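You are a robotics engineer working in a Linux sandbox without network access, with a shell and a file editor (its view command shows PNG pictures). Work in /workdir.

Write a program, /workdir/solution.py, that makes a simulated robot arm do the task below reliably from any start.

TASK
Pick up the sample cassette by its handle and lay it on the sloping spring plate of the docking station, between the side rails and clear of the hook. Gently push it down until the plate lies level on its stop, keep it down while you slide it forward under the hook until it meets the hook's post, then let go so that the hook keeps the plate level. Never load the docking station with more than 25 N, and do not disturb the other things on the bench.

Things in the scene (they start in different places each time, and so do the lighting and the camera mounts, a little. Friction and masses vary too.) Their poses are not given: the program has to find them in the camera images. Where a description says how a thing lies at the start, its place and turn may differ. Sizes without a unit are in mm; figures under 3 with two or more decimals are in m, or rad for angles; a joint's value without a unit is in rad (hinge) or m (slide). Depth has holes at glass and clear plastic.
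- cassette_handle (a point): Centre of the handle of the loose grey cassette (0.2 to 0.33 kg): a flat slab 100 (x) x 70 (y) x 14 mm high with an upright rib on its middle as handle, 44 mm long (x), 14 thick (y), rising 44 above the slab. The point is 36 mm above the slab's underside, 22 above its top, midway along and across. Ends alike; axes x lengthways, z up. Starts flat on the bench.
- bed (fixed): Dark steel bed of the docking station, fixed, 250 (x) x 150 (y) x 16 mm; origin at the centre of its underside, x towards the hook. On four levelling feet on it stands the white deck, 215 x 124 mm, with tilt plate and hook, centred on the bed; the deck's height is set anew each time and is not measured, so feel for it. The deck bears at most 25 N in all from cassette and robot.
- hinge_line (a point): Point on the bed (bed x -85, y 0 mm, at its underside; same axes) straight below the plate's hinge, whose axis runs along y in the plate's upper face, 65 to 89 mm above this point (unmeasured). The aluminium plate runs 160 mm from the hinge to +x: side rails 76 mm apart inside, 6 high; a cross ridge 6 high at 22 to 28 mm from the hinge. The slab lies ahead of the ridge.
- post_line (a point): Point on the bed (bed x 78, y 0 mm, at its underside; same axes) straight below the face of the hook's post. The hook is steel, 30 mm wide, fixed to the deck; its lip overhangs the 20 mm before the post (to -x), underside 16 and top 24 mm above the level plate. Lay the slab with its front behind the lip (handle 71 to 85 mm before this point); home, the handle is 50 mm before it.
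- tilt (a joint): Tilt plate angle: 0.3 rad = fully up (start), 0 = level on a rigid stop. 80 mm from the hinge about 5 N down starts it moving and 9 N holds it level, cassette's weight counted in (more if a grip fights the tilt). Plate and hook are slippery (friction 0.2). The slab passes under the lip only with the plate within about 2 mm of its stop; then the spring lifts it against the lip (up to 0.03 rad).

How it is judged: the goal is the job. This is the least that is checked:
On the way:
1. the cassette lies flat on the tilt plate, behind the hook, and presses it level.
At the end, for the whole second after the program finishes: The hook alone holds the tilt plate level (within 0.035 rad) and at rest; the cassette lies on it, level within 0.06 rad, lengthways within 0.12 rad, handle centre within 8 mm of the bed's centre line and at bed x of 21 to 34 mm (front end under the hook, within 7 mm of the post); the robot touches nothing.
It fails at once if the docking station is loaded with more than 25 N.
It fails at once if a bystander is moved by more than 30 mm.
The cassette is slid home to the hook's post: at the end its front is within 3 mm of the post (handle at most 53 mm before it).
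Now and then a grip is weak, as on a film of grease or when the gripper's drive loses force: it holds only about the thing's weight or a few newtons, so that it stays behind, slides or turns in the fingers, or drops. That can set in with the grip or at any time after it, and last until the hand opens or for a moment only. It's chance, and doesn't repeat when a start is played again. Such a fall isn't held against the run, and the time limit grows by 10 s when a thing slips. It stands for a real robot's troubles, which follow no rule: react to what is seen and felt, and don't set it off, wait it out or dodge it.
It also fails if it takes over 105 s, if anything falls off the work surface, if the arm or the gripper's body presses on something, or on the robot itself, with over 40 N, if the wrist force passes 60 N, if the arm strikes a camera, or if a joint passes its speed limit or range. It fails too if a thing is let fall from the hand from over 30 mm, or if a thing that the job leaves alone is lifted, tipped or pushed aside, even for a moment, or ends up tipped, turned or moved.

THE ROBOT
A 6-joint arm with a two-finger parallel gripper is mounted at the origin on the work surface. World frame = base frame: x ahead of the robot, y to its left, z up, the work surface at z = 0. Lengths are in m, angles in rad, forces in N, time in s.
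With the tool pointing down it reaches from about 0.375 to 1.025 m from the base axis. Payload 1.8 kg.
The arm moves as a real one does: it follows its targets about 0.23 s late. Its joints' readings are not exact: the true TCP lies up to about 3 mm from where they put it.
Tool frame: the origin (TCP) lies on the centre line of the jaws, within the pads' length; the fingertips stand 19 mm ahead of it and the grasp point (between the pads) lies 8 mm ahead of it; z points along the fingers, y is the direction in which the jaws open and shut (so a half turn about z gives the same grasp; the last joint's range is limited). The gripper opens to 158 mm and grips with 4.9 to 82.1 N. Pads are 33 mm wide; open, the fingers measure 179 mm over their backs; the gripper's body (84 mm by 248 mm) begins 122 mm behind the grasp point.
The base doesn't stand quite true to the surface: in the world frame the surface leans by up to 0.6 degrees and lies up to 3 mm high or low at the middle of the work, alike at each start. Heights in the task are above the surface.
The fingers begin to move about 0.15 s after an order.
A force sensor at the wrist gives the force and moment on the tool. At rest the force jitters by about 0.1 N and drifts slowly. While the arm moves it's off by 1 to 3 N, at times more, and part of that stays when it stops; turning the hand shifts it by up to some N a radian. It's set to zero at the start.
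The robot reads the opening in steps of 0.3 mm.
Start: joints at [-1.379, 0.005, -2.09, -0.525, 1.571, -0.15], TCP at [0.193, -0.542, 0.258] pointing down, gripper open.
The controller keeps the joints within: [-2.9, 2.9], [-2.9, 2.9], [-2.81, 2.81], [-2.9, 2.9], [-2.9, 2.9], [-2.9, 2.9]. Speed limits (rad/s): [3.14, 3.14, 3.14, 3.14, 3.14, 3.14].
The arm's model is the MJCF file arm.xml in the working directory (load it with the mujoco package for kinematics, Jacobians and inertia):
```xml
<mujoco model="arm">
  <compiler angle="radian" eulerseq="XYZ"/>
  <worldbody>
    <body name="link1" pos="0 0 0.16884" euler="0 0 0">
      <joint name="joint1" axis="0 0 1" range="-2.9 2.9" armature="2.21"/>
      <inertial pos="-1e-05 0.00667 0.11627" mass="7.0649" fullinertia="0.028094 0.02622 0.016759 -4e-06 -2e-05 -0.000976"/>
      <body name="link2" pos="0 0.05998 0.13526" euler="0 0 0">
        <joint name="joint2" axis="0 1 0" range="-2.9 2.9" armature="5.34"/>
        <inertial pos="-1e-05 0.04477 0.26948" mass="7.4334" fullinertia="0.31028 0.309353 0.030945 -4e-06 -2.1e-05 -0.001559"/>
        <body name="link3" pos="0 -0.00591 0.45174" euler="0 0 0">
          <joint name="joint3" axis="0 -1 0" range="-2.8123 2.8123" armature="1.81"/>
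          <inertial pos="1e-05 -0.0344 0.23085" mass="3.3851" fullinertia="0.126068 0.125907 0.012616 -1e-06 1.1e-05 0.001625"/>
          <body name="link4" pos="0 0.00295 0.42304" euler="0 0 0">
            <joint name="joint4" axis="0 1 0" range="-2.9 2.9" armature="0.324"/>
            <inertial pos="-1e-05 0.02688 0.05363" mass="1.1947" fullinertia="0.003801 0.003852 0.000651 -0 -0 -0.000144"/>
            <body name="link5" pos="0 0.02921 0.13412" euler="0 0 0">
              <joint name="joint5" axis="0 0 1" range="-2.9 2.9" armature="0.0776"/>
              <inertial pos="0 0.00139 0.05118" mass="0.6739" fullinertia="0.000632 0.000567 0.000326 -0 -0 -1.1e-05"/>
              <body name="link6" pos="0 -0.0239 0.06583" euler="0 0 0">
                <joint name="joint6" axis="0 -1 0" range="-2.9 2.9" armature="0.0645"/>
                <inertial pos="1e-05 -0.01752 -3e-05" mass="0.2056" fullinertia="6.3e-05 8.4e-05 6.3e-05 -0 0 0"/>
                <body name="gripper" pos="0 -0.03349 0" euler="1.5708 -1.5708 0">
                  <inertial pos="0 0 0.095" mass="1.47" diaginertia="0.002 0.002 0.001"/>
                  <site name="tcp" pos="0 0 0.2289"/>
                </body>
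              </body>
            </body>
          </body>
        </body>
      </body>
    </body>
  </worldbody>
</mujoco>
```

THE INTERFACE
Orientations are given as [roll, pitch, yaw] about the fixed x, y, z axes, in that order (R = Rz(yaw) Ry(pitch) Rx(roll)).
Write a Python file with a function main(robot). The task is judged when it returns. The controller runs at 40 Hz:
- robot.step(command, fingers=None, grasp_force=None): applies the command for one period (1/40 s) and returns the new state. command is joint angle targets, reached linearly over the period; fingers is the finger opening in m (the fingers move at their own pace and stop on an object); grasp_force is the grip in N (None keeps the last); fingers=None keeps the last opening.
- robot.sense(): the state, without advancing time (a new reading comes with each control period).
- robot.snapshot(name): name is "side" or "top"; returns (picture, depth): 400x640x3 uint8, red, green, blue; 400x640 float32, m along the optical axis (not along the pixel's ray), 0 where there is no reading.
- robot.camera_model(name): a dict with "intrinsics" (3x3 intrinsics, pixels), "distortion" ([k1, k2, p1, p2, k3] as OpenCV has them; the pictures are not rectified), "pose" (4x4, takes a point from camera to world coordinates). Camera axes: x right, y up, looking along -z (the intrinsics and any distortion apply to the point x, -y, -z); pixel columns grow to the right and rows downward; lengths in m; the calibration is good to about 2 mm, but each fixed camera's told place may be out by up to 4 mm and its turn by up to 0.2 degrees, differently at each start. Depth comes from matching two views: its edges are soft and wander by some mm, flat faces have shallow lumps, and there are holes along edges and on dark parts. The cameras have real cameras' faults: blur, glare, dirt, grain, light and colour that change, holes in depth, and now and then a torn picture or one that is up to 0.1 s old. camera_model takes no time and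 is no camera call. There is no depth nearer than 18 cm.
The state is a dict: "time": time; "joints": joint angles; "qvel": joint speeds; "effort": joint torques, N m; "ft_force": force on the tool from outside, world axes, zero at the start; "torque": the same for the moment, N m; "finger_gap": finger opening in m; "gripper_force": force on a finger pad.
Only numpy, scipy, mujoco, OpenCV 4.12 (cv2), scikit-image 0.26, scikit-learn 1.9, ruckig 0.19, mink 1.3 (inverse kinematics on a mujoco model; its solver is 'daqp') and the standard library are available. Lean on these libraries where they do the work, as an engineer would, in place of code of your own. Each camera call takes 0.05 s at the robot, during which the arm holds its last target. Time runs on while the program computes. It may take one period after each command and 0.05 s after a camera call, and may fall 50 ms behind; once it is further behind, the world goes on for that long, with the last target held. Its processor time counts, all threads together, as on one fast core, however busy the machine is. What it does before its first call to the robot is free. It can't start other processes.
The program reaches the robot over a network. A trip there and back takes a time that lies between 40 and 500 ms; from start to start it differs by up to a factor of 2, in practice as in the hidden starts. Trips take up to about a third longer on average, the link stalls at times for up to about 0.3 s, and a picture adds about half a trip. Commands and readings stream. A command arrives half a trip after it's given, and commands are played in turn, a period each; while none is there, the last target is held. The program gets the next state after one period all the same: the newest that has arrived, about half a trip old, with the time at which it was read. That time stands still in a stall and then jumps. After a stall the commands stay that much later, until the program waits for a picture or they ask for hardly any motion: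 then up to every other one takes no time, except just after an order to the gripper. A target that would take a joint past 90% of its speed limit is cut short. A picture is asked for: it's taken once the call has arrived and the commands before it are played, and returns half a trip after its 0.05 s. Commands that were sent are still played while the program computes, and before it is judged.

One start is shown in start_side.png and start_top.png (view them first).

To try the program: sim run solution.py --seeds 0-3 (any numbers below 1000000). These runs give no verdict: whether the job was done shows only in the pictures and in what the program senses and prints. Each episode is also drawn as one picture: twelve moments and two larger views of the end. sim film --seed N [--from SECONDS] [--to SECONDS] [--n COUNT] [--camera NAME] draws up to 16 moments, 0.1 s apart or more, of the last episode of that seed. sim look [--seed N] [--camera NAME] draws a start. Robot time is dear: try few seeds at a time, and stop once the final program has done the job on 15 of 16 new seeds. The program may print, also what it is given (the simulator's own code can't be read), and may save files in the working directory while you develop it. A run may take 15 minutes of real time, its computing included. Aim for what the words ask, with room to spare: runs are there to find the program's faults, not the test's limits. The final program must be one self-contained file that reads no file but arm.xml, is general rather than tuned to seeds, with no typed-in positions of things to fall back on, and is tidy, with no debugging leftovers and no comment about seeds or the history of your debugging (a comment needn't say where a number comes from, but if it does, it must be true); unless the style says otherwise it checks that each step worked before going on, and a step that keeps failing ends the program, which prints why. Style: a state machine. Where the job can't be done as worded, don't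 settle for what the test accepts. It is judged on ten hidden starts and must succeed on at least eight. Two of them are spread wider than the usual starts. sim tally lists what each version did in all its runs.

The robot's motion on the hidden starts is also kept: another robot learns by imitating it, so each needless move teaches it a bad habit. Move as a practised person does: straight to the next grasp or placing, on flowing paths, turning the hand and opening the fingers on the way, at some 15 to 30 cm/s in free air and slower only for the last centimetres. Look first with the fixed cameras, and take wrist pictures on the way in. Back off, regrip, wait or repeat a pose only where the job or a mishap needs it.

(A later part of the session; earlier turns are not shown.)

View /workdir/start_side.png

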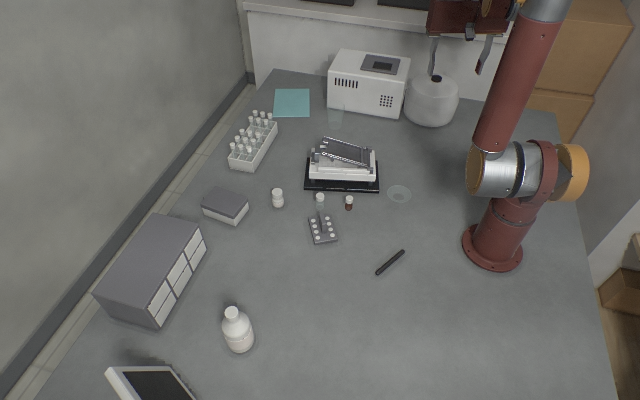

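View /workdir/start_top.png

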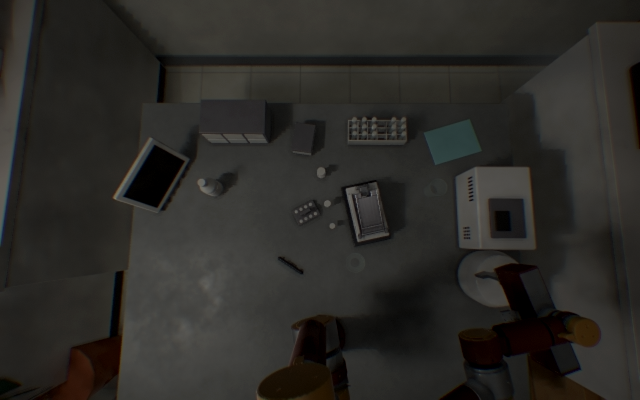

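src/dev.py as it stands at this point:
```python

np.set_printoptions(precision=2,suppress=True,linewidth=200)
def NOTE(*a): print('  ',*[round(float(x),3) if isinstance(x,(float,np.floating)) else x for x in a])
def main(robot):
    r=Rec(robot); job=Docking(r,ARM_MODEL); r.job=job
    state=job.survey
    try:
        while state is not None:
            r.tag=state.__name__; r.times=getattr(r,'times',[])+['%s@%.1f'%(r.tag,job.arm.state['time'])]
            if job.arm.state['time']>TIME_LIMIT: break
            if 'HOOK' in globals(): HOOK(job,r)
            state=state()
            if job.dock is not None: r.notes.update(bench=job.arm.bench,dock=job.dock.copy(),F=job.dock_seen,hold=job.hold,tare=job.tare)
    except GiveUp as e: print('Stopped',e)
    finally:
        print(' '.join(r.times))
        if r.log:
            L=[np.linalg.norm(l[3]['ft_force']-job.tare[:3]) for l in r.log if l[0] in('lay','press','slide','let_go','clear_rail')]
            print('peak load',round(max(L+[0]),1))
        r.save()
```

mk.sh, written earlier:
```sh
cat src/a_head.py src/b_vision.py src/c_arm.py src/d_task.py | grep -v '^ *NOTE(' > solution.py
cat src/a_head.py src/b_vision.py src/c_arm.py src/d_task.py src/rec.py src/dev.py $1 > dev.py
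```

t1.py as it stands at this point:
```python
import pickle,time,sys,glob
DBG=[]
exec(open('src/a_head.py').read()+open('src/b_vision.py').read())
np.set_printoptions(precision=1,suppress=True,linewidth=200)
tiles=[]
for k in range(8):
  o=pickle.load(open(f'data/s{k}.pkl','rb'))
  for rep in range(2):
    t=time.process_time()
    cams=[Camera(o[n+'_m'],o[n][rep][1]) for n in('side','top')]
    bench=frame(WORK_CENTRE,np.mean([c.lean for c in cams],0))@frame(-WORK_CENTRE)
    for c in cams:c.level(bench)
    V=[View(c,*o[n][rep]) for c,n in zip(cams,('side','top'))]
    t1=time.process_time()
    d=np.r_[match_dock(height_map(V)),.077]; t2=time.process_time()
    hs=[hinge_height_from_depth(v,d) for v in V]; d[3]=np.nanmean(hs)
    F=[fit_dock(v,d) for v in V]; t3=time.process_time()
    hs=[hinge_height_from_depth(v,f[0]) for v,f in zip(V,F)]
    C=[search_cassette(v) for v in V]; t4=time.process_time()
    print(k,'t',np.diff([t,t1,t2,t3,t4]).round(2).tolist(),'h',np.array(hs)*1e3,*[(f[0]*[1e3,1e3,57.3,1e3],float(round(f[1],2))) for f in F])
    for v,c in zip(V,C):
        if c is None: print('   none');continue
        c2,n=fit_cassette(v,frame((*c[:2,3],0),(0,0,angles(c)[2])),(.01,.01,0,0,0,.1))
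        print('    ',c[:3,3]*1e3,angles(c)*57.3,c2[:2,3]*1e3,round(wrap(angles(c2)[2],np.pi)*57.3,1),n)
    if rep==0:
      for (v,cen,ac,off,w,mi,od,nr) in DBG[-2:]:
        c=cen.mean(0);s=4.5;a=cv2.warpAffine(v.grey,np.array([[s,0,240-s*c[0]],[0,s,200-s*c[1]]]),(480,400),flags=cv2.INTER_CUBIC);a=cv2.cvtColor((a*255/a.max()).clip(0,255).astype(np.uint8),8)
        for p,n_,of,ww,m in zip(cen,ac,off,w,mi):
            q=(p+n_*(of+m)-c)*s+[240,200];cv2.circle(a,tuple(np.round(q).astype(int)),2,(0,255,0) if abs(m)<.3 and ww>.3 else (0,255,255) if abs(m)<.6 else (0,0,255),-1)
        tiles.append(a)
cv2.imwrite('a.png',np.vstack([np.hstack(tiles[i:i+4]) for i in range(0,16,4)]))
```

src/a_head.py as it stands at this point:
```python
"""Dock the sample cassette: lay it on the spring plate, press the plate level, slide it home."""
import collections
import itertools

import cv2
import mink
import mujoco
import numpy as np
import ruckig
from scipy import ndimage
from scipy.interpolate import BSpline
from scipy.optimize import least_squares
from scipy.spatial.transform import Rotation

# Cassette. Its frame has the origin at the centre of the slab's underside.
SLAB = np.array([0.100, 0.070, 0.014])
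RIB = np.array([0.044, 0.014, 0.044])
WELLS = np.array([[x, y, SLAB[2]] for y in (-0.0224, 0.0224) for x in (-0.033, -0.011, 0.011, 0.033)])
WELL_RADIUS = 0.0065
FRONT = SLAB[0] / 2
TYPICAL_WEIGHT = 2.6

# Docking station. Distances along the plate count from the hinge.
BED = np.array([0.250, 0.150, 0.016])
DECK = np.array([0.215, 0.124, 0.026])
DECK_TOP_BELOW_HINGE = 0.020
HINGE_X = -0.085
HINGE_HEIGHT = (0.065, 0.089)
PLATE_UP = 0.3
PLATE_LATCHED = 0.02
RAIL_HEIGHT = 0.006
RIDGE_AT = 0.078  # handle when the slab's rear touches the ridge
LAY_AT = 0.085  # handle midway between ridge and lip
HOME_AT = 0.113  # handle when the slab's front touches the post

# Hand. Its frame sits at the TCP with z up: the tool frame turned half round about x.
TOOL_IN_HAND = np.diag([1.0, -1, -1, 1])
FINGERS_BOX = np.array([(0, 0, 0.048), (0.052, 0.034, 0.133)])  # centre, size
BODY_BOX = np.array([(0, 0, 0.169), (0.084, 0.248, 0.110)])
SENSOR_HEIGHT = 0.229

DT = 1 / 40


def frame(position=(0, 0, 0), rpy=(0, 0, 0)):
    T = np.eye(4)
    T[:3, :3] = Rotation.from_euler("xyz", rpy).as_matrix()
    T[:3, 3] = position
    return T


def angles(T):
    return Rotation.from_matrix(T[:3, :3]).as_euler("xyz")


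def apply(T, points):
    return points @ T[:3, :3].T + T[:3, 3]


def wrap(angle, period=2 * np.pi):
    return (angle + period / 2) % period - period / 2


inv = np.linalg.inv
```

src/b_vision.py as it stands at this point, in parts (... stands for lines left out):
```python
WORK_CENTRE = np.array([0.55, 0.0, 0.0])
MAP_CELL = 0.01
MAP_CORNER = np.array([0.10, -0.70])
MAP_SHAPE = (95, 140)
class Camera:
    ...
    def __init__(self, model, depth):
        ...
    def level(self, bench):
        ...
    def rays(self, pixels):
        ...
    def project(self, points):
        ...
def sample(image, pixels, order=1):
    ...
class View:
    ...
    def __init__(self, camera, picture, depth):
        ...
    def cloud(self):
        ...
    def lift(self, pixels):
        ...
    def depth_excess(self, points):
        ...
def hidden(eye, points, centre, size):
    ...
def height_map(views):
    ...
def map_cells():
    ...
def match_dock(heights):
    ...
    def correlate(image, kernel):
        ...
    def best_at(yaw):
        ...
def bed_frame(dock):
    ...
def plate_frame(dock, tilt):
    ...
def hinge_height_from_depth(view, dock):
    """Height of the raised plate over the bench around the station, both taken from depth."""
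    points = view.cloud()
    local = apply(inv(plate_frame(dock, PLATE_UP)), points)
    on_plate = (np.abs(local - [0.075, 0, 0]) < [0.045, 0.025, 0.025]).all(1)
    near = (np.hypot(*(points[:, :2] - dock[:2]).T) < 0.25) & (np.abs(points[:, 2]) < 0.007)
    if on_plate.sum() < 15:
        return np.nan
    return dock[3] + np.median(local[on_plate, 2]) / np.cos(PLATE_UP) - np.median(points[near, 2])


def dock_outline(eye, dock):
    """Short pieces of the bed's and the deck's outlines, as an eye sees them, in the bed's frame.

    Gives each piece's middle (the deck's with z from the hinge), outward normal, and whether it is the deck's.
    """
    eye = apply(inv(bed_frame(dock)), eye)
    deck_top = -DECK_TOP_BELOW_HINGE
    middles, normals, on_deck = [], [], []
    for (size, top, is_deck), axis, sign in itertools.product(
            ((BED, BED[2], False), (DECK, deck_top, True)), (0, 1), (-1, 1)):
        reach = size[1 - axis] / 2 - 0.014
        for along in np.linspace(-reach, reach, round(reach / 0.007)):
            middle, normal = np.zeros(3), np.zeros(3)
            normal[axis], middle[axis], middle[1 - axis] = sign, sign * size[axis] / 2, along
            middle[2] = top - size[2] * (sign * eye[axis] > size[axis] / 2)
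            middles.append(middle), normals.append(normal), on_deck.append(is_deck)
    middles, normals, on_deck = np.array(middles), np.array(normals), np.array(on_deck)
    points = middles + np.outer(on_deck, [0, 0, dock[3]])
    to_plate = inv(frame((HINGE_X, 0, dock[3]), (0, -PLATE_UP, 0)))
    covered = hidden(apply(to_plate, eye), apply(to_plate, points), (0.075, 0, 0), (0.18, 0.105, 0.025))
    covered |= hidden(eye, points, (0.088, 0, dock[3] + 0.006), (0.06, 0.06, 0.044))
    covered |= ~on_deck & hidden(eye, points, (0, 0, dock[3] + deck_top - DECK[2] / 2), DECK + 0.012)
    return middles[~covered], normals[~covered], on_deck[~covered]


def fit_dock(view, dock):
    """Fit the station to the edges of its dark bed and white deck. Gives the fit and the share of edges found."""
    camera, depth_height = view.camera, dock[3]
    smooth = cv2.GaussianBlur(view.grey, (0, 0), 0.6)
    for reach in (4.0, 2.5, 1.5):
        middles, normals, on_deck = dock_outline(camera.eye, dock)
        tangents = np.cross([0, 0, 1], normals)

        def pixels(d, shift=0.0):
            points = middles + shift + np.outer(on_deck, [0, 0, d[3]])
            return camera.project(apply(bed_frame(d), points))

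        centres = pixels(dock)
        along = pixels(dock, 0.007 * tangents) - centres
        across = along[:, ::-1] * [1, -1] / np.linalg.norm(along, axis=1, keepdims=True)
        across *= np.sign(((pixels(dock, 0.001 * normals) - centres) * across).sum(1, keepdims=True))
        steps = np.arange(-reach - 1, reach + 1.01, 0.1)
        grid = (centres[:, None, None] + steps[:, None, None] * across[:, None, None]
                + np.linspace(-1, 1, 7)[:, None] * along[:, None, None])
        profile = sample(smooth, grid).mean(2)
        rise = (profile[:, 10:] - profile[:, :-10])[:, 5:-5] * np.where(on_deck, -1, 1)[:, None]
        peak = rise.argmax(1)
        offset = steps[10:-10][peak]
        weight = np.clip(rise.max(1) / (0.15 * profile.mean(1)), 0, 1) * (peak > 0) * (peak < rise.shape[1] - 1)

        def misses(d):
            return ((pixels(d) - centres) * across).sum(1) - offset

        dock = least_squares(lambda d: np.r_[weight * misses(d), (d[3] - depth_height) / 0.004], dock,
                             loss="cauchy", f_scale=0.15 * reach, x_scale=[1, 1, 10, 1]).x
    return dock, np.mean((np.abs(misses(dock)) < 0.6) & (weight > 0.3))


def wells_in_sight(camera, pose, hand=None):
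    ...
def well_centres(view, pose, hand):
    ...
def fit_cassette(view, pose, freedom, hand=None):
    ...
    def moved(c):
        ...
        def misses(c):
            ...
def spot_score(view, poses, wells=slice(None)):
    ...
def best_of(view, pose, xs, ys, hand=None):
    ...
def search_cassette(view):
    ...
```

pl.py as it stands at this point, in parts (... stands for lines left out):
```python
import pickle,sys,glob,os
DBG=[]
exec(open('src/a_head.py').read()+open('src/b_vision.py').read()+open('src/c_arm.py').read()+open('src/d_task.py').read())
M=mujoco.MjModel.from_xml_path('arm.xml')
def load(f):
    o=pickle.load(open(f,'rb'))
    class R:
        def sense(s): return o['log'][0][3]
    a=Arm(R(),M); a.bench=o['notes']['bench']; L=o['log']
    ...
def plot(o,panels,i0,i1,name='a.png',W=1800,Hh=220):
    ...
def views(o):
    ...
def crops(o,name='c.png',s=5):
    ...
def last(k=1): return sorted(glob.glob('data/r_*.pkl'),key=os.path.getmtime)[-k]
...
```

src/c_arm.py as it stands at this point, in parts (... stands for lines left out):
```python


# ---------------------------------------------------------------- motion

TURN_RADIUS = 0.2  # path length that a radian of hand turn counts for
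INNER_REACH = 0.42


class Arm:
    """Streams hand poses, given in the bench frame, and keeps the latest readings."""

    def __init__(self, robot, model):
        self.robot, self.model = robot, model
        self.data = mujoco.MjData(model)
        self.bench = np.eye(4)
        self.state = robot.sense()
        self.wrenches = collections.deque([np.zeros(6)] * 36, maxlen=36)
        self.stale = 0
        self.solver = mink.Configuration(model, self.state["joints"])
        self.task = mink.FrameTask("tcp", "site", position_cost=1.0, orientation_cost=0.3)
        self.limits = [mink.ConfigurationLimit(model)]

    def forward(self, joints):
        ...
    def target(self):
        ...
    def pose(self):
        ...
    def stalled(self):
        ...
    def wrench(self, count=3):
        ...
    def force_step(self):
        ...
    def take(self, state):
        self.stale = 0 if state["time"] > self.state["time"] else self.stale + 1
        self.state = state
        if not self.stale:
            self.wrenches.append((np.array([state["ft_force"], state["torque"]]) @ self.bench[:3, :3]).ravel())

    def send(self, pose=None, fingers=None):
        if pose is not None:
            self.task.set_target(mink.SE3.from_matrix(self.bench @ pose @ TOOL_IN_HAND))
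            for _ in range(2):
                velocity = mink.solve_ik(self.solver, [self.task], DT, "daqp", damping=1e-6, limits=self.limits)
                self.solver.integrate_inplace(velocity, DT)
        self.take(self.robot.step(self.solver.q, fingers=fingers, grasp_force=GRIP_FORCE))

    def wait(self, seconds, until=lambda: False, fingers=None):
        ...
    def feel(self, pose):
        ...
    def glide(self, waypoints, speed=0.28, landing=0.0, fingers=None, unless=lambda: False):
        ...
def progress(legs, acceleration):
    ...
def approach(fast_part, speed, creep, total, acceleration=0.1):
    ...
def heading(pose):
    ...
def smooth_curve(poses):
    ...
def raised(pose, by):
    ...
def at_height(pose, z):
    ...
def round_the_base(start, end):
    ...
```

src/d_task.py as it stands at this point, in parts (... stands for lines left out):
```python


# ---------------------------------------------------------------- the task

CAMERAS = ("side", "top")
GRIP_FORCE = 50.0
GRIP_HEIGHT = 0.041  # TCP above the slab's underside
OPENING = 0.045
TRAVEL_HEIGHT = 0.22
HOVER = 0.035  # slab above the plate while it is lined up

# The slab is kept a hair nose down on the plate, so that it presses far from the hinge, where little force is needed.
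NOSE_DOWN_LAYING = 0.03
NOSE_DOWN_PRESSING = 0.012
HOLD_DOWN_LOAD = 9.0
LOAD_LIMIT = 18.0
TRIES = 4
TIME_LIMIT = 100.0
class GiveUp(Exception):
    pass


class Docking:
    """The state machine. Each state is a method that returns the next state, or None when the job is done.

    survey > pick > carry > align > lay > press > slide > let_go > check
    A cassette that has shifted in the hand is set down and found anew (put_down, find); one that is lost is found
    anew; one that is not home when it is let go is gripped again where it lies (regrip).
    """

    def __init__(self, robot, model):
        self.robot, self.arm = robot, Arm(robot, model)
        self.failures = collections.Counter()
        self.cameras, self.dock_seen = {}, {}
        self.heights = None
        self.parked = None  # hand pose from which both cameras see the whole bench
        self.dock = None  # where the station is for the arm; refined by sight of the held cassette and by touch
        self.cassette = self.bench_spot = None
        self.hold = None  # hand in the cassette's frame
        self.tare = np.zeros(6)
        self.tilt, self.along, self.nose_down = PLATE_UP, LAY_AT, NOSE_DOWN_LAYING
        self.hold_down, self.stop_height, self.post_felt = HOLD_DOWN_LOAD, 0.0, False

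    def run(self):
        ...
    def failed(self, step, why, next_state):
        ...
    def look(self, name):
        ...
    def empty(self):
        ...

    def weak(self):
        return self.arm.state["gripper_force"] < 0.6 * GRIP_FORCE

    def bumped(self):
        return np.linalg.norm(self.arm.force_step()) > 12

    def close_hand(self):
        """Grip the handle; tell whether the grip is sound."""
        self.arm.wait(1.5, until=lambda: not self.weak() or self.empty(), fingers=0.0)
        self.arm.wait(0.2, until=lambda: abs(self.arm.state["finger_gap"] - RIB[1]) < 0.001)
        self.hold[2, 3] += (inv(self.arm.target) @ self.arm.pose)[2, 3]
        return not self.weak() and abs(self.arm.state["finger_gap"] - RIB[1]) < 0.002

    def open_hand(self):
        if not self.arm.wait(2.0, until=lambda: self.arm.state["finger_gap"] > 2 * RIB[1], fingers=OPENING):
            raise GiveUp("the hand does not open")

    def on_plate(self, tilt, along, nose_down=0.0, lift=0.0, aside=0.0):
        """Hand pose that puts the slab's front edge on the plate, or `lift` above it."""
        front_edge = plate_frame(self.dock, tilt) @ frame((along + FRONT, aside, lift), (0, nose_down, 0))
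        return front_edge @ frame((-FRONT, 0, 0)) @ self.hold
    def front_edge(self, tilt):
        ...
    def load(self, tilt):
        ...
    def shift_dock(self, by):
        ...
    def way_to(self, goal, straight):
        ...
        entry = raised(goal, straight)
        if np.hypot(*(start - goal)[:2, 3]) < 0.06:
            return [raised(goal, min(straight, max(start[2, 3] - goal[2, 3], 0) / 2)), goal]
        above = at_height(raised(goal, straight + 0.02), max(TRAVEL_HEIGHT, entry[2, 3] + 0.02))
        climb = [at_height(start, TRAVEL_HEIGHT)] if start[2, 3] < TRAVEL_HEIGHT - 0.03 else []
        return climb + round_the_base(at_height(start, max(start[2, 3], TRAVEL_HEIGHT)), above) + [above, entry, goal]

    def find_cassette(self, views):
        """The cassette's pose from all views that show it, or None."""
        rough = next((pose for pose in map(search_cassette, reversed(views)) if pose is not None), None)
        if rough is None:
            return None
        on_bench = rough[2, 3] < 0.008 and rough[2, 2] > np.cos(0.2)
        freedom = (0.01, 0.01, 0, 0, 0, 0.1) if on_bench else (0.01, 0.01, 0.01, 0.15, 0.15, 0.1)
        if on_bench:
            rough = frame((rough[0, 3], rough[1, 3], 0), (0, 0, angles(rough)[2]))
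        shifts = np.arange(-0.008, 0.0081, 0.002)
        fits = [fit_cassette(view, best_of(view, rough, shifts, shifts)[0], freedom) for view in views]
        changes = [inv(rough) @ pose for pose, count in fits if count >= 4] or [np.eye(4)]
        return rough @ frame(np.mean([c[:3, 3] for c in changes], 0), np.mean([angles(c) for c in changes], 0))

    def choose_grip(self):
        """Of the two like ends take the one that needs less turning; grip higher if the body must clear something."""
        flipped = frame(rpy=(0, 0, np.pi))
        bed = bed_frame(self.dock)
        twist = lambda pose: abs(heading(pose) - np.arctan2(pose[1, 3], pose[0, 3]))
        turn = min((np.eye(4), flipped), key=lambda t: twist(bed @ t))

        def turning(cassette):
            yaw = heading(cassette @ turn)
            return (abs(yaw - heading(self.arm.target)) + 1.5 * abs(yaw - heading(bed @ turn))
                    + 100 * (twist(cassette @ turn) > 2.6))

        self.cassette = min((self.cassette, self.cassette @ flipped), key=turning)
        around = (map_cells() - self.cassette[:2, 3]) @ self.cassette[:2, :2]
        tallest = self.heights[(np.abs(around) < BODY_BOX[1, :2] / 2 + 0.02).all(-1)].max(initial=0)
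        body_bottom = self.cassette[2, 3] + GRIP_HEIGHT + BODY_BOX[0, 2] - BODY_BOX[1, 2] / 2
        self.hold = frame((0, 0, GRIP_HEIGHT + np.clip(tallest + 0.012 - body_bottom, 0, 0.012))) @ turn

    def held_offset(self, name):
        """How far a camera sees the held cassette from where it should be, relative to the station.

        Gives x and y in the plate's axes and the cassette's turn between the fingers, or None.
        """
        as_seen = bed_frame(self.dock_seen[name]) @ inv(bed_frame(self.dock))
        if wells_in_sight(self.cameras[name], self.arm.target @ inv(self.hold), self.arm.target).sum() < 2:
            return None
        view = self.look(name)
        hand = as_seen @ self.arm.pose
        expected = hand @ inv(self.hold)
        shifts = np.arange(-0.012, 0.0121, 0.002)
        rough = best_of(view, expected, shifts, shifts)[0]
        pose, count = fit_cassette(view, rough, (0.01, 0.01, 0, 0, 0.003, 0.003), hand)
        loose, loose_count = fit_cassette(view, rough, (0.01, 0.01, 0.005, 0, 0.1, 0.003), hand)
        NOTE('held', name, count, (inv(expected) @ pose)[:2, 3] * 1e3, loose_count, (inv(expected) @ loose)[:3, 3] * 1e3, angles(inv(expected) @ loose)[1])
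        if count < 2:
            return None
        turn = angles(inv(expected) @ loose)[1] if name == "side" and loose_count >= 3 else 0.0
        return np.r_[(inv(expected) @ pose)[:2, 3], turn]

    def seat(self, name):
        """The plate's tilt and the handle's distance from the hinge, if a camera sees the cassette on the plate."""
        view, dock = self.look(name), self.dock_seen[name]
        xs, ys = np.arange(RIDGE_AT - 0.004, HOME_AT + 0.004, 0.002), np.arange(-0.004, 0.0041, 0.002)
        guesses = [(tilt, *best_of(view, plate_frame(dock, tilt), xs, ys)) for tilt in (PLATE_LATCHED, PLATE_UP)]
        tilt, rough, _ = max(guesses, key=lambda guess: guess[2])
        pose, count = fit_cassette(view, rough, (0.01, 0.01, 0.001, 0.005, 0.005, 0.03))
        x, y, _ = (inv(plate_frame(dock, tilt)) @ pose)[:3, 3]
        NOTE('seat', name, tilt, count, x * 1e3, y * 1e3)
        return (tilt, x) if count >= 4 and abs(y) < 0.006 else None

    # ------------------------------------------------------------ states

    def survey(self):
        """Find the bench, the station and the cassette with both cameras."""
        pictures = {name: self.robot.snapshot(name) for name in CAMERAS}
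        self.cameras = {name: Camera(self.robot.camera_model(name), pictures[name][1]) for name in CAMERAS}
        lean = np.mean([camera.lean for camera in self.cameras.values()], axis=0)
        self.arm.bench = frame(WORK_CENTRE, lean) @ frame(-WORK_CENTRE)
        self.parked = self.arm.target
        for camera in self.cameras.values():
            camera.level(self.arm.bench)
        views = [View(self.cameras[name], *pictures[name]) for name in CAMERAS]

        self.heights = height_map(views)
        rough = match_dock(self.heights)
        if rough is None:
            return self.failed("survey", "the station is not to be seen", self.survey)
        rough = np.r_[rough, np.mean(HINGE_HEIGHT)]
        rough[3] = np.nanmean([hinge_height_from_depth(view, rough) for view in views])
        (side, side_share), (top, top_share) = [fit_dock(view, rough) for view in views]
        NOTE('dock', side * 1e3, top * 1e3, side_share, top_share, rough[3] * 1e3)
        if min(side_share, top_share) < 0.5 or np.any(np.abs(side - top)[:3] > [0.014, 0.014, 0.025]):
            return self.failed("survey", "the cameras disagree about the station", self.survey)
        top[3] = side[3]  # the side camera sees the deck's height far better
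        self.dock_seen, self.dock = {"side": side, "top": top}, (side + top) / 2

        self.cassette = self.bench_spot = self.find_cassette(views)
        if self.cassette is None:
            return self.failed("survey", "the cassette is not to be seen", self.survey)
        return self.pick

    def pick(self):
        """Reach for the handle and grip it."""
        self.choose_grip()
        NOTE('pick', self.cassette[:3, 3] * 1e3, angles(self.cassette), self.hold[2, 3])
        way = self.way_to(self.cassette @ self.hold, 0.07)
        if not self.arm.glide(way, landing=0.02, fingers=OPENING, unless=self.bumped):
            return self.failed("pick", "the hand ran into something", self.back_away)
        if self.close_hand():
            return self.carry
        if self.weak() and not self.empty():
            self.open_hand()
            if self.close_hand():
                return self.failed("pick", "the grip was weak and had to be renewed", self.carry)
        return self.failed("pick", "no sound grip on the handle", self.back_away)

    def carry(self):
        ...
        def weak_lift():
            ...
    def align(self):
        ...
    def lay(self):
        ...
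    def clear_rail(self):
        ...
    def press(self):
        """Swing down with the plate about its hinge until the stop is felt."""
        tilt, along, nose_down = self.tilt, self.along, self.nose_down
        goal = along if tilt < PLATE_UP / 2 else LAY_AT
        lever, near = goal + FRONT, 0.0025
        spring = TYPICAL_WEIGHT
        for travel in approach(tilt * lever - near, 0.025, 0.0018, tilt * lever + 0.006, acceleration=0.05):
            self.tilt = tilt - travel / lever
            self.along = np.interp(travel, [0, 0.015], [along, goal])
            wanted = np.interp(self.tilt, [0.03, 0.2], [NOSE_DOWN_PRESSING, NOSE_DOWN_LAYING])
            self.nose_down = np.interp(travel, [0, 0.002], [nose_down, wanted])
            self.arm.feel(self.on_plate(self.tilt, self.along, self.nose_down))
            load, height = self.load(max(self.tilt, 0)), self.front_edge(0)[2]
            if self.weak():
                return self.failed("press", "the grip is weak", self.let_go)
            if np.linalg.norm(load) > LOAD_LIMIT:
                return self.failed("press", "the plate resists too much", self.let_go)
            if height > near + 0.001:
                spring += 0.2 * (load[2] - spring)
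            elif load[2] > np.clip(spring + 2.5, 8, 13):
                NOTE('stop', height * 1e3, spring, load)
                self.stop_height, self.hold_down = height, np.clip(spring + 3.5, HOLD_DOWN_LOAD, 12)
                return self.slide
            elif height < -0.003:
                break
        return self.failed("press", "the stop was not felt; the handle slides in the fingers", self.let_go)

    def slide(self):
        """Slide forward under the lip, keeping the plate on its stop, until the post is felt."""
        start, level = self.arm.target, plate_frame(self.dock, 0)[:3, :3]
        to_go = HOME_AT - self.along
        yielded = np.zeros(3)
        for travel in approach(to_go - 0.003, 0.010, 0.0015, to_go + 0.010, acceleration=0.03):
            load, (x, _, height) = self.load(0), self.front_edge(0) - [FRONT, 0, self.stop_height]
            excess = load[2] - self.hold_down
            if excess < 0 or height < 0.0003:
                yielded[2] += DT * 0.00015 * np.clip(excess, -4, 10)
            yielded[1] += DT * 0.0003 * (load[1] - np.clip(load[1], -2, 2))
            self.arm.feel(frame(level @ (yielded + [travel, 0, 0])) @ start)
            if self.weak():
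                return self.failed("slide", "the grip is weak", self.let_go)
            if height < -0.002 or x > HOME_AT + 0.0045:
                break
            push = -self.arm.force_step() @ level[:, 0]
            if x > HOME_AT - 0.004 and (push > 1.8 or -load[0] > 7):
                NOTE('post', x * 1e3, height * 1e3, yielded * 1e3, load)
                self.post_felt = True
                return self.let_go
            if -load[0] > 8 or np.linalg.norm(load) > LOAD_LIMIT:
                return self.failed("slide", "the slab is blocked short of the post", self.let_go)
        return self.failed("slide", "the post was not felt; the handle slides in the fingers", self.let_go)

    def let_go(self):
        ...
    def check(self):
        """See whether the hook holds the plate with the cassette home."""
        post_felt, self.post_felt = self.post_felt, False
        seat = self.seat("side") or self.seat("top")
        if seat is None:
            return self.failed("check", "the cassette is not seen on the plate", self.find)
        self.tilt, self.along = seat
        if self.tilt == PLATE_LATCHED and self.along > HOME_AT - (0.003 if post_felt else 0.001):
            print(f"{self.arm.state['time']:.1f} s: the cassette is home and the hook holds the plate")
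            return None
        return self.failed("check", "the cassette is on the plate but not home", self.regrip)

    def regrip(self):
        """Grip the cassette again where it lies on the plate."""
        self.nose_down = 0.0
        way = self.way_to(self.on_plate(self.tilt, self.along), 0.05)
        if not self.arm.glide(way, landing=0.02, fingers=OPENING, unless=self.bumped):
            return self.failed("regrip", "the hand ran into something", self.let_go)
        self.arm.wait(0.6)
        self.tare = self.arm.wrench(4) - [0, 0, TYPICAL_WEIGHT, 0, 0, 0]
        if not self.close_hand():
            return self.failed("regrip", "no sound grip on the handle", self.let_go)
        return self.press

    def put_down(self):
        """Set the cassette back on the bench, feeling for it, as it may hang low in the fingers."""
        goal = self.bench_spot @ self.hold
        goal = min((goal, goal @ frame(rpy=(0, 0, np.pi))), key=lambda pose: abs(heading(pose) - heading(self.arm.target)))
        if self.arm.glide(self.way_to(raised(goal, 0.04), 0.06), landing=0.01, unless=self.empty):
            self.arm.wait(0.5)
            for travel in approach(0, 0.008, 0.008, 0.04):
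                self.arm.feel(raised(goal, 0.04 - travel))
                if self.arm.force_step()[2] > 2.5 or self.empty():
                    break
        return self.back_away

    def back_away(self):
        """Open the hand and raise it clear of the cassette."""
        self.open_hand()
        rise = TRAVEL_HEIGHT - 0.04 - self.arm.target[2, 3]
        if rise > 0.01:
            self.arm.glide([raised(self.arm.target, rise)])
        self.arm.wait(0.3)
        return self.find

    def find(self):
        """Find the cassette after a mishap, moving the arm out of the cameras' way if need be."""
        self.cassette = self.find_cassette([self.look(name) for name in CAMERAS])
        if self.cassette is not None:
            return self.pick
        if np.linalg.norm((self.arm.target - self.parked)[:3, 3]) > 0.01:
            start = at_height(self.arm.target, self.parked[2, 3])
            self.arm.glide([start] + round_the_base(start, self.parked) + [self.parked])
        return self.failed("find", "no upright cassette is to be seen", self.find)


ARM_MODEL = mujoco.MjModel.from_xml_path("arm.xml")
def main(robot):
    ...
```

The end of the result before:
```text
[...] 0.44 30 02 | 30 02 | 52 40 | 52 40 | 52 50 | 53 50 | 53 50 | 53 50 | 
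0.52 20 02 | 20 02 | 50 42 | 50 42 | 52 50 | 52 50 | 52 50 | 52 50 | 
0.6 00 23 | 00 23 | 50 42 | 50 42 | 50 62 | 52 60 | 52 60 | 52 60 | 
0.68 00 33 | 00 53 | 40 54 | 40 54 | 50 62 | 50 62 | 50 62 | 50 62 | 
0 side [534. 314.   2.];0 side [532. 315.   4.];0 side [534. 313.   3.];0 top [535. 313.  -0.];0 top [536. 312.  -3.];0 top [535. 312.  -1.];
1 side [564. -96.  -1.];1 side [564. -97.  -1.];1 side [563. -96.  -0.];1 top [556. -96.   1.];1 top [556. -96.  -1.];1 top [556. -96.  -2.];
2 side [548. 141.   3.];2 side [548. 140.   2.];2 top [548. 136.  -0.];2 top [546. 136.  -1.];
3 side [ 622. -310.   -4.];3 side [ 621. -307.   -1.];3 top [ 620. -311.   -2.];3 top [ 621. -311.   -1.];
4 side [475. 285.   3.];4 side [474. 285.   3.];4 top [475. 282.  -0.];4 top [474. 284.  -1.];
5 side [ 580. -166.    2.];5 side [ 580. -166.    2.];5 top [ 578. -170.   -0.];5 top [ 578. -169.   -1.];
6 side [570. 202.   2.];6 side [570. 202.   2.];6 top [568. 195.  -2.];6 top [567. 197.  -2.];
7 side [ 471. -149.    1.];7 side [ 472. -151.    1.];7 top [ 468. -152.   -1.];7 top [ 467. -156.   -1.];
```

```bash
cd /workdir; cat > t8.py <<'E'
import pickle,glob,numpy as np,cv2
G={}
for f in glob.glob('data/s?.pkl'):
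    o=pickle.load(open(f,'rb'))
    for n in('side','top'): G.setdefault((round(o['top_m']['pose'][0,3],6),n),[]).extend((f,p) for p in o[n])
for f in glob.glob('data/r_*.pkl'):
    o=pickle.load(open(f,'rb'))
    for t,n,i,p,s in o['pics']: G.setdefault((round(o['m']['top']['pose'][0,3],6),n),[]).append((f+t,p))
cnt=0
for k,L in G.items():
    g=[cv2.GaussianBlur(p[0][:,:230,1].astype(np.float32),(0,0),1) for f,p in L]; g=[(a-cv2.blur(a,(21,1)))/a.mean() for a in g]; ref=np.median(g,0)
    for (f,p),a in zip(L,g):
        sh=[int(np.argmax([(np.roll(a[r:r+20],s,1)*ref[r:r+20])[:,20:-20].sum() for s in range(-15,16)]))-15 for r in range(0,400,20)]; cnt+=1
        if sum(abs(s)>1 for s in sh)>0: print(k,f,sh)
print(cnt)
E
python t8.py
```

```text
(np.float64(0.362158), 'side') data/s5.pkl [-2, 0, 0, 0, 0, 0, 0, 0, 0, 0, 0, 0, 0, 0, 0, 0, 0, 0, 0, 0]
(np.float64(0.362158), 'side') data/s5.pkl [-2, 0, 0, 0, 0, 0, 0, 0, 0, 0, 0, 0, 0, 0, 0, 0, 0, 0, 0, 0]
(np.float64(0.362158), 'side') data/r_362158_17.pklsurvey [-2, 0, 0, 0, 0, 0, 0, 0, 0, 0, 0, 0, 0, 0, 0, 0, 0, 0, 0, 0]
(np.float64(0.362158), 'side') data/r_362158_17.pklcheck [-2, 0, 0, 0, 0, 0, 0, 0, 0, 0, 0, 0, 0, 0, 0, 0, 0, 0, 0, 0]
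(np.float64(0.351072), 'side') data/s7.pkl [0, 0, 0, -2, -1, 0, 0, 0, 0, 0, 0, 0, 0, 0, 0, 0, 0, 0, 0, 0]
(np.float64(0.351072), 'side') data/s7.pkl [0, 0, 0, -2, -1, 0, 0, 0, 0, 0, 0, 0, 0, 0, 0, 0, 0, 0, 0, 0]
(np.float64(0.351072), 'side') data/r_351072_20.pklsurvey [0, 0, 0, -2, -1, 0, 0, 0, 0, 0, 0, 0, 0, 0, 0, 0, 0, 0, 0, 0]
(np.float64(0.351072), 'side') data/r_351072_20.pklfind [0, 0, 0, -2, -1, 0, 0, 0, 0, 0, 0, 0, 0, 0, 0, 0, 0, 0, 0, 0]
(np.float64(0.351072), 'side') data/r_351072_20.pklalign [0, 0, 0, -2, -1, 0, 0, 0, 0, 0, 0, 0, 0, 0, 0, 0, 0, 0, 0, 0]
(np.float64(0.351072), 'side') data/r_351072_20.pklcheck [0, 0, 0, -1, -13, 0, 0, 0, 0, 0, 0, 0, 0, 0, 0, 0, 0, 0, 0, 0]
(np.float64(0.351368), 'top') data/s1.pkl [0, 0, 0, 0, 0, 0, 0, 0, 0, 0, 0, 2, 0, 0, 0, 0, 0, 0, 0, 0]
(np.float64(0.351368), 'top') data/s1.pkl [0, 0, 0, 0, 0, 0, 0, 0, 0, 0, 0, 2, 1, 0, 0, 0, 0, 0, 0, 0]
(np.float64(0.351368), 'top') data/s1.pkl [0, 0, 0, 0, 0, 0, 0, 0, 0, 0, 0, 2, 0, 0, 0, 0, 0, 0, 0, 0]
(np.float64(0.351368), 'top') data/r_351367_13.pklsurvey [0, 0, 0, 0, 0, 0, 0, 0, 0, 0, 0, 2, 0, 0, 0, 0, 0, 0, 0, 0]
(np.float64(0.351368), 'top') data/r_351367_13.pklalign [0, 0, 0, 0, 0, 0, 0, 0, 0, 0, 0, 2, 1, 0, 0, 0, 0, 0, 0, 0]
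(np.float64(0.351368), 'top') data/r_351367_11.pkl [0, 0, 0, 0, 0, 0, 0, 0, 0, 0, 0, 2, 0, 0, 0, 0, 0, 0, 0, 0]
(np.float64(0.351368), 'top') data/r_351367_11.pklhover [0, 0, 0, 0, 0, 0, 0, 0, 0, 0, 0, 2, 1, 0, 0, 0, 0, 0, 0, 0]
(np.float64(0.351368), 'top') data/r_351367_11.pklheld [0, 0, 0, 0, 0, 0, 0, 0, 0, 0, 0, 2, 0, 0, 0, 0, 0, 0, 0, 0]
(np.float64(0.351368), 'top') data/r_351367_12.pkl [0, 0, 0, 0, 0, 0, 0, 0, 0, 0, 0, 2, 0, 0, 0, 0, 0, 0, 0, 0]
(np.float64(0.351368), 'top') data/r_351367_12.pklhover [0, 0, 0, 0, 0, 0, 0, 0, 0, 0, 0, 2, 1, 0, 0, 0, 0, 0, 0, 0]
(np.float64(0.351368), 'top') data/r_351367_12.pklend [0, 0, 0, 0, 0, 0, 0, 0, 0, 0, 0, 2, 0, 0, 0, 0, 0, 0, 0, 0]
101
```

```bash
cd /workdir; python - <<'E'
def sub(s,a,b):
    assert s.count(a)==1,(s.count(a),a); return s.replace(a,b)
def between(s,a,b,new):
    i=s.index(a); j=s.index(b,i); return s[:i]+new+s[j:]
s=open('src/a_head.py').read()
s=sub(s,"DECK = np.array([0.215, 0.124, 0.026])","BED_FOOT = 0.0012  # height at which the bed's lower edge shows\nDECK = np.array([0.215, 0.124, 0.024])")
s=sub(s,"PLATE_LATCHED = 0.02","PLATE_LATCHED = 0.014")
open('src/a_head.py','w').write(s)

s=open('src/b_vision.py').read()
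s=sub(s,"((BED, BED[2], False), (DECK, deck_top, True))","((BED - [0, 0, BED_FOOT], BED[2], False), (DECK, deck_top, True))")
s=sub(s,"        return np.nan\n","        return dock[3]\n")
s=sub(s,'''def fit_dock(view, dock):
    """Fit the station to the edges of its dark bed and white deck. Gives the fit and the share of edges found."""
    camera, depth_height = view.camera, dock[3]''','''def fit_dock(view, dock, height_slack):
    """Fit the station to the edges of its dark bed and white deck. Gives the fit and the share of edges found."""
    camera, height = view.camera, dock[3]''')
s=sub(s,"(d[3] - depth_height) / 0.004","(d[3] - height) / height_slack")
open('src/b_vision.py','w').write(s)

s=open('src/c_arm.py').read()
s=sub(s,"        self.stale = 0\n        self.solver","        self.stale = 0\n        self.grip = GRIP_FORCE\n        self.solver")
s=sub(s,"grasp_force=GRIP_FORCE","grasp_force=self.grip")
s=sub(s,"INNER_REACH = 0.42\n","INNER_REACH = 0.42\nGRIP_FORCE = 50.0\n")
open('src/c_arm.py','w').write(s)

s=open('src/d_task.py').read()
s=sub(s,"GRIP_FORCE = 50.0\n","LIGHT_GRIP = 8.0  # carries the cassette, but lets the handle slide when it meets the bench\n")
s=sub(s,'CAMERAS = ("side", "top")','CAMERAS = {"side": 1.0, "top": 1.5}  # how far each is trusted across the plate')
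s=sub(s,"TRAVEL_HEIGHT = 0.22","TRAVEL_HEIGHT = 0.20")
s=sub(s,"TRIES = 4","TRIES = 6")
s=sub(s,"< 0.6 * GRIP_FORCE","< 0.8 * GRIP_FORCE")
s=sub(s,'''        self.hold_down, self.stop_height, self.post_felt = HOLD_DOWN_LOAD, 0.0, False
''','''        self.hold_down, self.stop_height = HOLD_DOWN_LOAD, 0.0
        self.post_felt = self.post_felt_before = False
''')
s=between(s,"    def close_hand","    def open_hand",'''    def close_hand(self):
        """Grip the handle; tell whether the grip is sound."""
        def on_handle():
            return not self.weak() and abs(self.arm.state["finger_gap"] - RIB[1]) < 0.002

        self.arm.grip = GRIP_FORCE
        self.arm.wait(1.4, until=lambda: on_handle() or self.empty(), fingers=0.0)
        return on_handle()

''')
s=between(s,"    def find_cassette","    def choose_grip",'''    def find_cassette(self, views):
        """The cassette's pose, or None. It takes two pictures that agree; a further one is asked for if need be."""
        found = ((name, search_cassette(views[name])) for name in ("top", "side"))
        name, rough = next(((name, pose) for name, pose in found if pose is not None), (None, None))
        if rough is None:
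            return None
        freedom, shifts = (0.01, 0.01, 0.01, 0.15, 0.15, 0.1), np.arange(-0.008, 0.0081, 0.002)
        if rough[2, 3] < 0.008 and rough[2, 2] > np.cos(0.2):
            freedom, rough = (0.01, 0.01, 0, 0, 0, 0.1), frame((rough[0, 3], rough[1, 3], 0), (0, 0, angles(rough)[2]))

        def corrections(pictures):
            fits = [fit_cassette(view, best_of(view, rough, shifts, shifts)[0], freedom) for view in pictures]
            return [inv(rough) @ pose for pose, count in fits if count >= 4]

        changes = corrections(views.values())
        if len(changes) == 1:
            changes += corrections([self.look(name)])
        if len(changes) < 2:
            return None
        return rough @ frame(np.mean([c[:3, 3] for c in changes], 0), np.mean([angles(c) for c in changes], 0))

''')
s=between(s,"    def held_offset","    def seat",'''    def hover_poses(self):
        """Hand poses over the plate, the best for seeing the held cassette first; sloping, if that will do."""
        def merit(hand):
            seen = {name: wells_in_sight(self.cameras[name], hand @ inv(self.hold), hand).sum() for name in self.dock_seen}
            return min(max(seen.get("side", 0), 1.5 * seen.get("top", 0)), 3)

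        poses = [self.on_plate(PLATE_UP, LAY_AT, nose_down, HOVER) for nose_down in (NOSE_DOWN_LAYING, PLATE_UP, PLATE_UP / 2)]
        return [pose for pose in sorted(poses, key=merit, reverse=True) if merit(pose) >= 2] or poses[:1]

    def held_offset(self, name):
        """How far a camera sees the held cassette from where it should be, relative to the station, or None.

        Gives x and y in the plate's axes, the cassette's turn between the fingers, and how much too deep it lies.
        """
        if wells_in_sight(self.cameras[name], self.arm.target @ inv(self.hold), self.arm.target).sum() < 2:
            return None
        view = self.look(name)
        hand = bed_frame(self.dock_seen[name]) @ inv(bed_frame(self.dock)) @ self.arm.pose
        expected = hand @ inv(self.hold)
        shifts = np.arange(-0.012, 0.0121, 0.002)
        rough = best_of(view, expected, shifts, shifts, hand)[0]
        pose, count = fit_cassette(view, rough, (0.01, 0.01, 0, 0, 0.003, 0.003), hand)
        if count < 2:
            return None
        loose, loose_count = fit_cassette(view, rough, (0.01, 0.01, 0.005, 0, 0.1, 0.003), hand)
        turn = angles(inv(expected) @ loose)[1] if name == "side" and loose_count >= 3 else 0.0
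        too_deep = np.median(view.depth_excess(apply(pose, WELLS[wells_in_sight(view.camera, pose, hand)])))
        NOTE('held', name, count, (inv(expected) @ pose)[:2, 3] * 1e3, turn, too_deep * 1e3)
        return np.r_[(inv(expected) @ pose)[:2, 3], turn, too_deep]

''')
s=between(s,"    def seat","    # ------------------------------------------------------------ states",'''    def seat(self, name):
        """The plate's tilt and the handle's distance from the hinge, if a camera sees the cassette on the plate."""
        view, dock = self.look(name), self.dock_seen[name]
        xs, ys = np.arange(RIDGE_AT - 0.004, HOME_AT + 0.004, 0.002), np.arange(-0.004, 0.0041, 0.002)
        guesses = [(tilt, *best_of(view, plate_frame(dock, tilt), xs, ys)) for tilt in (PLATE_LATCHED, PLATE_UP)]
        tilt, rough, _ = max(guesses, key=lambda guess: guess[2])
        plate = plate_frame(dock, tilt)
        centred = plate @ frame(((inv(plate) @ rough)[0, 3], 0, 0))
        pose, count = fit_cassette(view, centred, (0.01, 0.002, 0.002, 0.005, 0.01, 0.03))
        x, y, z = (inv(plate) @ pose)[:3, 3]
        NOTE('seat', name, tilt, count, x * 1e3, y * 1e3, z * 1e3)
        return (tilt, x) if count >= 4 and abs(y) < 0.005 and abs(z) < 0.004 else None

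''')
s=between(s,"        views = [View(self.cameras[name]","        self.cassette = self.bench_spot = self.find",'''        views = {name: View(self.cameras[name], *pictures[name]) for name in CAMERAS}

        self.heights = height_map(views.values())
        rough = match_dock(self.heights)
        if rough is None:
            return self.failed("survey", "the station is not to be seen", self.survey)
        rough = np.r_[rough, np.mean(HINGE_HEIGHT)]
        rough[3] = np.mean([hinge_height_from_depth(view, rough) for view in views.values()])
        side, side_share = fit_dock(views["side"], rough, 0.004)
        top, top_share = fit_dock(views["top"], side if side_share > 0.6 else rough, 0.0002)
        NOTE('dock', side * 1e3, top * 1e3, side_share, top_share, rough[3] * 1e3)
        if min(side_share, top_share) > 0.5 and np.all(np.abs(side - top)[:3] < [0.014, 0.014, 0.025]):
            self.dock_seen = {"side": side, "top": top}
        elif self.failures["survey"] and max(side_share, top_share) > 0.7:
            self.dock_seen = {"side": side} if side_share > top_share else {"top": top}
        else:
            return self.failed("survey", "the cameras disagree about the station", self.survey)
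        self.dock = np.mean(list(self.dock_seen.values()), axis=0)

''')
s=between(s,"        if self.close_hand():\n            return self.carry","    def lay",'''        return self.grip

    def grip(self):
        """Close the fingers on the handle."""
        if self.close_hand():
            self.hold[2, 3] = (inv(self.cassette) @ self.arm.pose)[2, 3]
            return self.carry
        if not self.weak() or self.empty():
            return self.failed("grip", "the fingers are not on the handle", self.back_away)
        self.open_hand()
        return self.failed("grip", "the grip is weak", self.grip)

    def carry(self):
        """Lift the cassette and bring it over the plate."""
        start = self.arm.target

        def weak_lift():
            return self.weak() and np.linalg.norm((self.arm.target - start)[:3, 3]) < 0.06

        way = [raised(start, 0.05)] + self.way_to(self.hover_poses()[0], 0.015)
        arrived = self.arm.glide(way, unless=lambda: self.empty() or weak_lift() or self.bumped())
        self.arm.wait(0.3, until=self.empty)
        if self.empty():
            return self.failed("carry", "the cassette is gone from the hand", self.back_away)
        return self.align if arrived else self.failed("carry", "the grip went weak or was knocked", self.put_down)

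    def align(self):
        """See the held cassette against the station, which cancels the errors of cameras, arm and grip."""
        for other_hover in (self.hover_poses()[1:2], None):
            seen = {name: offset for name in self.dock_seen if (offset := self.held_offset(name)) is not None}
            if self.empty():
                return self.failed("carry", "the cassette is gone from the hand", self.back_away)
            offsets = np.array(list(seen.values()))
            if seen and (np.abs(offsets) < [0.012, 0.011, 0.05, 0.011]).all() and np.ptp(offsets[:, :2], axis=0).max() < 0.005:
                self.shift_dock(-np.r_[np.average(offsets[:, :2], 0, [CAMERAS[name] for name in seen]), 0])
                break
            if other_hover and not seen:
                self.arm.glide(other_hover)
                self.arm.wait(0.3)
        else:
            # A fresh grip that cannot be seen either is laid by touch alone.
            if seen or not self.failures["align"]:
                return self.failed("align", "the cassette has shifted in the hand", self.put_down)
        sloping = self.on_plate(PLATE_UP, LAY_AT, NOSE_DOWN_LAYING, 0.7 * HOVER)
        if abs(angles(inv(sloping) @ self.arm.target)[1]) > 0.01:
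            self.arm.glide([sloping])
            self.arm.wait(0.5)
        self.arm.wait(0.15)
        self.tare = self.arm.wrench(6)
        return self.lay

''')
s=sub(s,"lever, near = goal + FRONT, 0.0025","lever, near = goal + FRONT, 0.0035")
s=sub(s,"0.025, 0.0018, tilt * lever + 0.006","0.025, 0.0025, tilt * lever + 0.008")
s=sub(s,"            if np.linalg.norm(load) > LOAD_LIMIT:\n                return self.failed(\"press\"","            if np.linalg.norm(load) > LOAD_LIMIT or (height < near and spring > 10):\n                return self.failed(\"press\"")
s=sub(s,"np.clip(spring + 2.5, 8, 13)","max(spring + 2.5, 8)")
s=sub(s,"elif height < -0.003:","elif height < -0.0045:")
s=sub(s,'''            if height < -0.002 or x > HOME_AT + 0.0045:
                break
            push = -self.arm.force_step() @ level[:, 0]
''','''            push, _, slackening = -self.arm.force_step() @ level
            if height < -0.002 or x > HOME_AT + 0.0045 or (slackening > 3 and height < 0.0001):
                break
''')
s=between(s,"        post_felt, self.post_felt = self.post_felt, False","    def regrip",'''        short = (0.004 if self.post_felt_before else 0.0023) if self.post_felt else 0.001
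        self.post_felt_before, self.post_felt = self.post_felt, False
        seat = next(filter(None, map(self.seat, 2 * list(self.dock_seen))), None)
        if seat is None:
            return self.failed("check", "the cassette is not seen on the plate", self.find)
        self.tilt, self.along = seat
        if self.tilt == PLATE_LATCHED and self.along > HOME_AT - short:
            print(f"{self.arm.state['time']:.1f} s: the cassette is home and the hook holds the plate")
            return None
        return self.failed("check", "the cassette is on the plate but not home", self.regrip)

''')
s=between(s,"    def put_down","    def back_away",'''    def put_down(self):
        """Set the cassette down with a light grip, as it may hang low in the fingers."""
        goal = self.cassette @ self.hold
        lifted = (inv(goal) @ self.arm.target)[:3, 3]
        stayed = np.linalg.norm(lifted) < 0.028
        if not stayed:
            if np.hypot(*lifted[:2]) > 0.02:
                ends = (self.bench_spot @ self.hold, self.bench_spot @ self.hold @ frame(rpy=(0, 0, np.pi)))
                goal = min(ends, key=lambda pose: abs(heading(pose) - heading(self.arm.target)))
            self.arm.wait(0.3, until=self.empty)
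            if self.empty() or not self.arm.glide(self.way_to(raised(goal, 0.025), 0.05), unless=self.empty):
                return self.back_away
        self.arm.grip = LIGHT_GRIP
        if self.arm.wait(0.3, until=self.empty) or not self.arm.glide([goal], speed=0.05, unless=self.empty):
            return self.back_away
        self.arm.wait(0.1)
        self.open_hand()
        return self.grip if stayed else self.back_away

''')
s=between(s,"        rise = TRAVEL_HEIGHT - 0.04","        self.arm.wait(0.3)\n        return self.find",'''        over_dock = np.hypot(*(self.arm.target[:2, 3] - self.dock[:2])) < 0.15
        rise = 0.16 + over_dock * 0.1 - self.arm.target[2, 3]
        if rise > 0.01:
            self.arm.glide([raised(self.arm.target, rise)])
''')
s=sub(s,"self.find_cassette([self.look(name) for name in CAMERAS])","self.find_cassette({name: self.look(name) for name in CAMERAS})")
s=sub(s,'''        """Reach for the handle and grip it."""''','''        """Reach for the handle."""''')
s=sub(s,"survey > pick > carry","survey > pick > grip > carry")
open('src/d_task.py','w').write(s)
E
sh mk.sh; sim run dev.py --seeds 8-13 | grep -v drawn
```

```text
seed 8: ran (25.75 s, 0.28 s of it while the program computed)
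  peaks (forces smoothed over 0.04 s; joint_speed as a share of its limit): {'wrist_N': 11.21, 'joint_speed': 0.38}
  printed:
       dock [ 551.19 -139.72  141.31   71.12] [ 555.08 -140.08  142.86   71.12] 0.962 0.983 70.457
       pick [555.28 123.04   0.  ] [ 0.    0.   -0.53] 0.041
       held side 4 [-2.49 -5.11] -0.01 -3.225
       held top 2 [-2.38 -4.38] 0.0 -2.239
       touch -0.585 -3.655
       stop -0.719 4.836 [-1.27  0.86  8.14]
       post 112.988 -0.33 [0.   0.   0.85] [-3.72 -0.25 11.03]
       seat side 0.014 5 112.687 -0.896 0.014
    24.4 s: the cassette is home and the hook holds the plate
    survey@0.0 pick@0.0 grip@5.1 carry@5.8 align@8.3 lay@9.2 press@12.2 slide@16.5 let_go@22.3 check@24.0
    peak load 14.2
    saved data/r_381720_22.pkl
seed 9: ran (37.23 s, 0.47 s of it while the program computed)
  peaks (forces smoothed over 0.04 s; joint_speed as a share of its limit): {'wrist_N': 49.0, 'joint_speed': 0.37}
  printed:
       dock [559.07 229.53 142.8   67.49] [561.31 226.6  140.11  67.49] 0.938 0.966 67.854
       pick [ 595.5  -204.99    2.48] [-0.48  0.    0.42] 0.041
    5.2 s, grip: the fingers are not on the handle
    11.0 s, find: no upright cassette is to be seen
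       pick [ 593.15 -206.19    0.  ] [0.  0.  0.4] 0.041
       held side 5 [-3.25  4.63] -0.018 -0.778
       touch -0.203 -3.166
       stop -2.773 5.236 [-0.96 -0.61  8.41]
       post 111.344 -0.476 [0.   0.   0.91] [-3.26 -0.31 11.05]
       seat side 0.014 5 111.387 2.374 -1.356
    35.8 s: the cassette is home and the hook holds the plate
    survey@0.0 pick@0.0 grip@4.7 back_away@5.2 find@7.2 find@11.0 pick@11.7 grip@15.4 carry@16.0 align@19.1 lay@21.3 press@23.9 slide@29.1 let_go@33.6 check@35.4
    peak load 15.0
    saved data/r_360299_24.pkl
seed 10: ran (24.23 s, 0.28 s of it while the program computed)
  peaks (forces smoothed over 0.04 s; joint_speed as a share of its limit): {'wrist_N': 13.01, 'joint_speed': 0.24}
  printed:
       dock [ 622.16  -89.31 6110.67   73.4 ] [ 623.32  -97.63 6105.66   73.4 ] 0.88 0.987 71.445
       pick [524.1 183.8   0. ] [ 0.    0.   -0.42] 0.041
       held side 5 [1.76 6.46] -0.018 4.153
       touch 0.042 -3.03
       stop 0.396 5.022 [-1.53  0.05  8.56]
       post 112.014 -0.3 [0.   0.   1.26] [-4.06  0.22 11.63]
       seat side 0.014 5 111.293 -0.072 -1.105
    22.8 s: the cassette is home and the hook holds the plate
    survey@0.0 pick@0.0 grip@5.3 carry@6.0 align@8.5 lay@9.0 press@11.9 slide@15.7 let_go@20.8 check@22.4
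    peak load 15.7
    saved data/r_387896_21.pkl
seed 11: ran (18.96 s, 0.3 s of it while the program computed)
  peaks (forces smoothed over 0.04 s; joint_speed as a share of its limit): {'wrist_N': 22.63, 'joint_speed': 0.41}
  printed:
       dock [ 532.73 -145.01 6049.75   77.29] [ 525.17 -144.02 6050.81   77.29] 0.959 0.932 76.765
       pick [395.97 143.81  -2.79] [ 0.14 -0.   -0.46] 0.041
    6.2 s, carry: the grip went weak or was knocked
    8.4 s, carry: the grip went weak or was knocked
    10.7 s, carry: the grip went weak or was knocked
    12.9 s, carry: the grip went weak or was knocked
    15.1 s, carry: the grip went weak or was knocked
    Stopped carry keeps failing: the grip went weak or was knocked
    survey@0.0 pick@0.0 grip@5.0 carry@5.6 put_down@6.2 grip@7.3 carry@7.8 put_down@8.4 grip@9.5 carry@10.0 put_down@10.7 grip@11.8 carry@12.3 put_down@12.9 grip@14.0 carry@14.5 put_down@15.1 grip@16.3 carry@16.8
    peak load 0
    saved data/r_359216_23.pkl
seed 12: ran (35.26 s, 0.32 s of it while the program computed)
  peaks (forces smoothed over 0.04 s; joint_speed as a share of its limit): {'wrist_N': 13.4, 'joint_speed': 0.38}
  printed:
       dock [ 538.26  185.29 6124.76   79.31] [ 534.75  184.01 6121.8    79.31] 0.959 1.0 75.246
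       pick [ 601.82 -128.26    0.  ] [ 0.    0.   -2.12] 0.041
       held top 2 [3.16 0.61] 0.0 -0.235
       touch -2.557 -5.155
    15.7 s, press: the plate resists too much
       seat side 0.3 4 77.732 -0.427 -0.308
    18.9 s, check: the cassette is on the plate but not home
       stop 0.359 5.689 [-0.52  0.23  8.25]
       post 112.787 -0.307 [0.   0.   1.68] [-3.49 -0.15 10.97]
       seat side 0.014 5 112.653 2.81 -0.756
    33.8 s: the cassette is home and the hook holds the plate
    survey@0.0 pick@0.0 grip@4.5 carry@5.2 align@8.6 lay@9.2 press@12.3 let_go@15.7 check@18.5 regrip@18.9 press@21.5 slide@25.4 let_go@31.6 check@33.3
    peak load 16.4
    saved data/r_370801_26.pkl
seed 13: ran (26.29 s, 0.25 s of it while the program computed)
  peaks (forces smoothed over 0.04 s; joint_speed as a share of its limit): {'wrist_N': 13.41, 'joint_speed': 0.17}
  printed:
       dock [ 477.86  169.73 -119.28   85.03] [ 476.48  172.44 -117.47   85.03] 0.898 0.982 82.875
       pick [695.18 -52.83   0.  ] [ 0.   0.  -1.1] 0.041
       held top 2 [5.38 1.31] 0.0 -2.438
       touch 0.686 -2.03
       stop 0.481 5.286 [-1.25 -1.36  8.55]
       post 114.777 -0.309 [0.   0.   1.69] [-3.81 -0.26 11.4 ]
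       seat side 0.014 5 112.544 2.48 -0.548
    24.9 s: the cassette is home and the hook holds the plate
    survey@0.0 pick@0.0 grip@4.8 carry@5.3 align@8.2 lay@8.7 press@11.2 slide@15.2 let_go@22.7 check@24.5
    peak load 15.7
    saved data/r_386279_25.pkl
6 run
```

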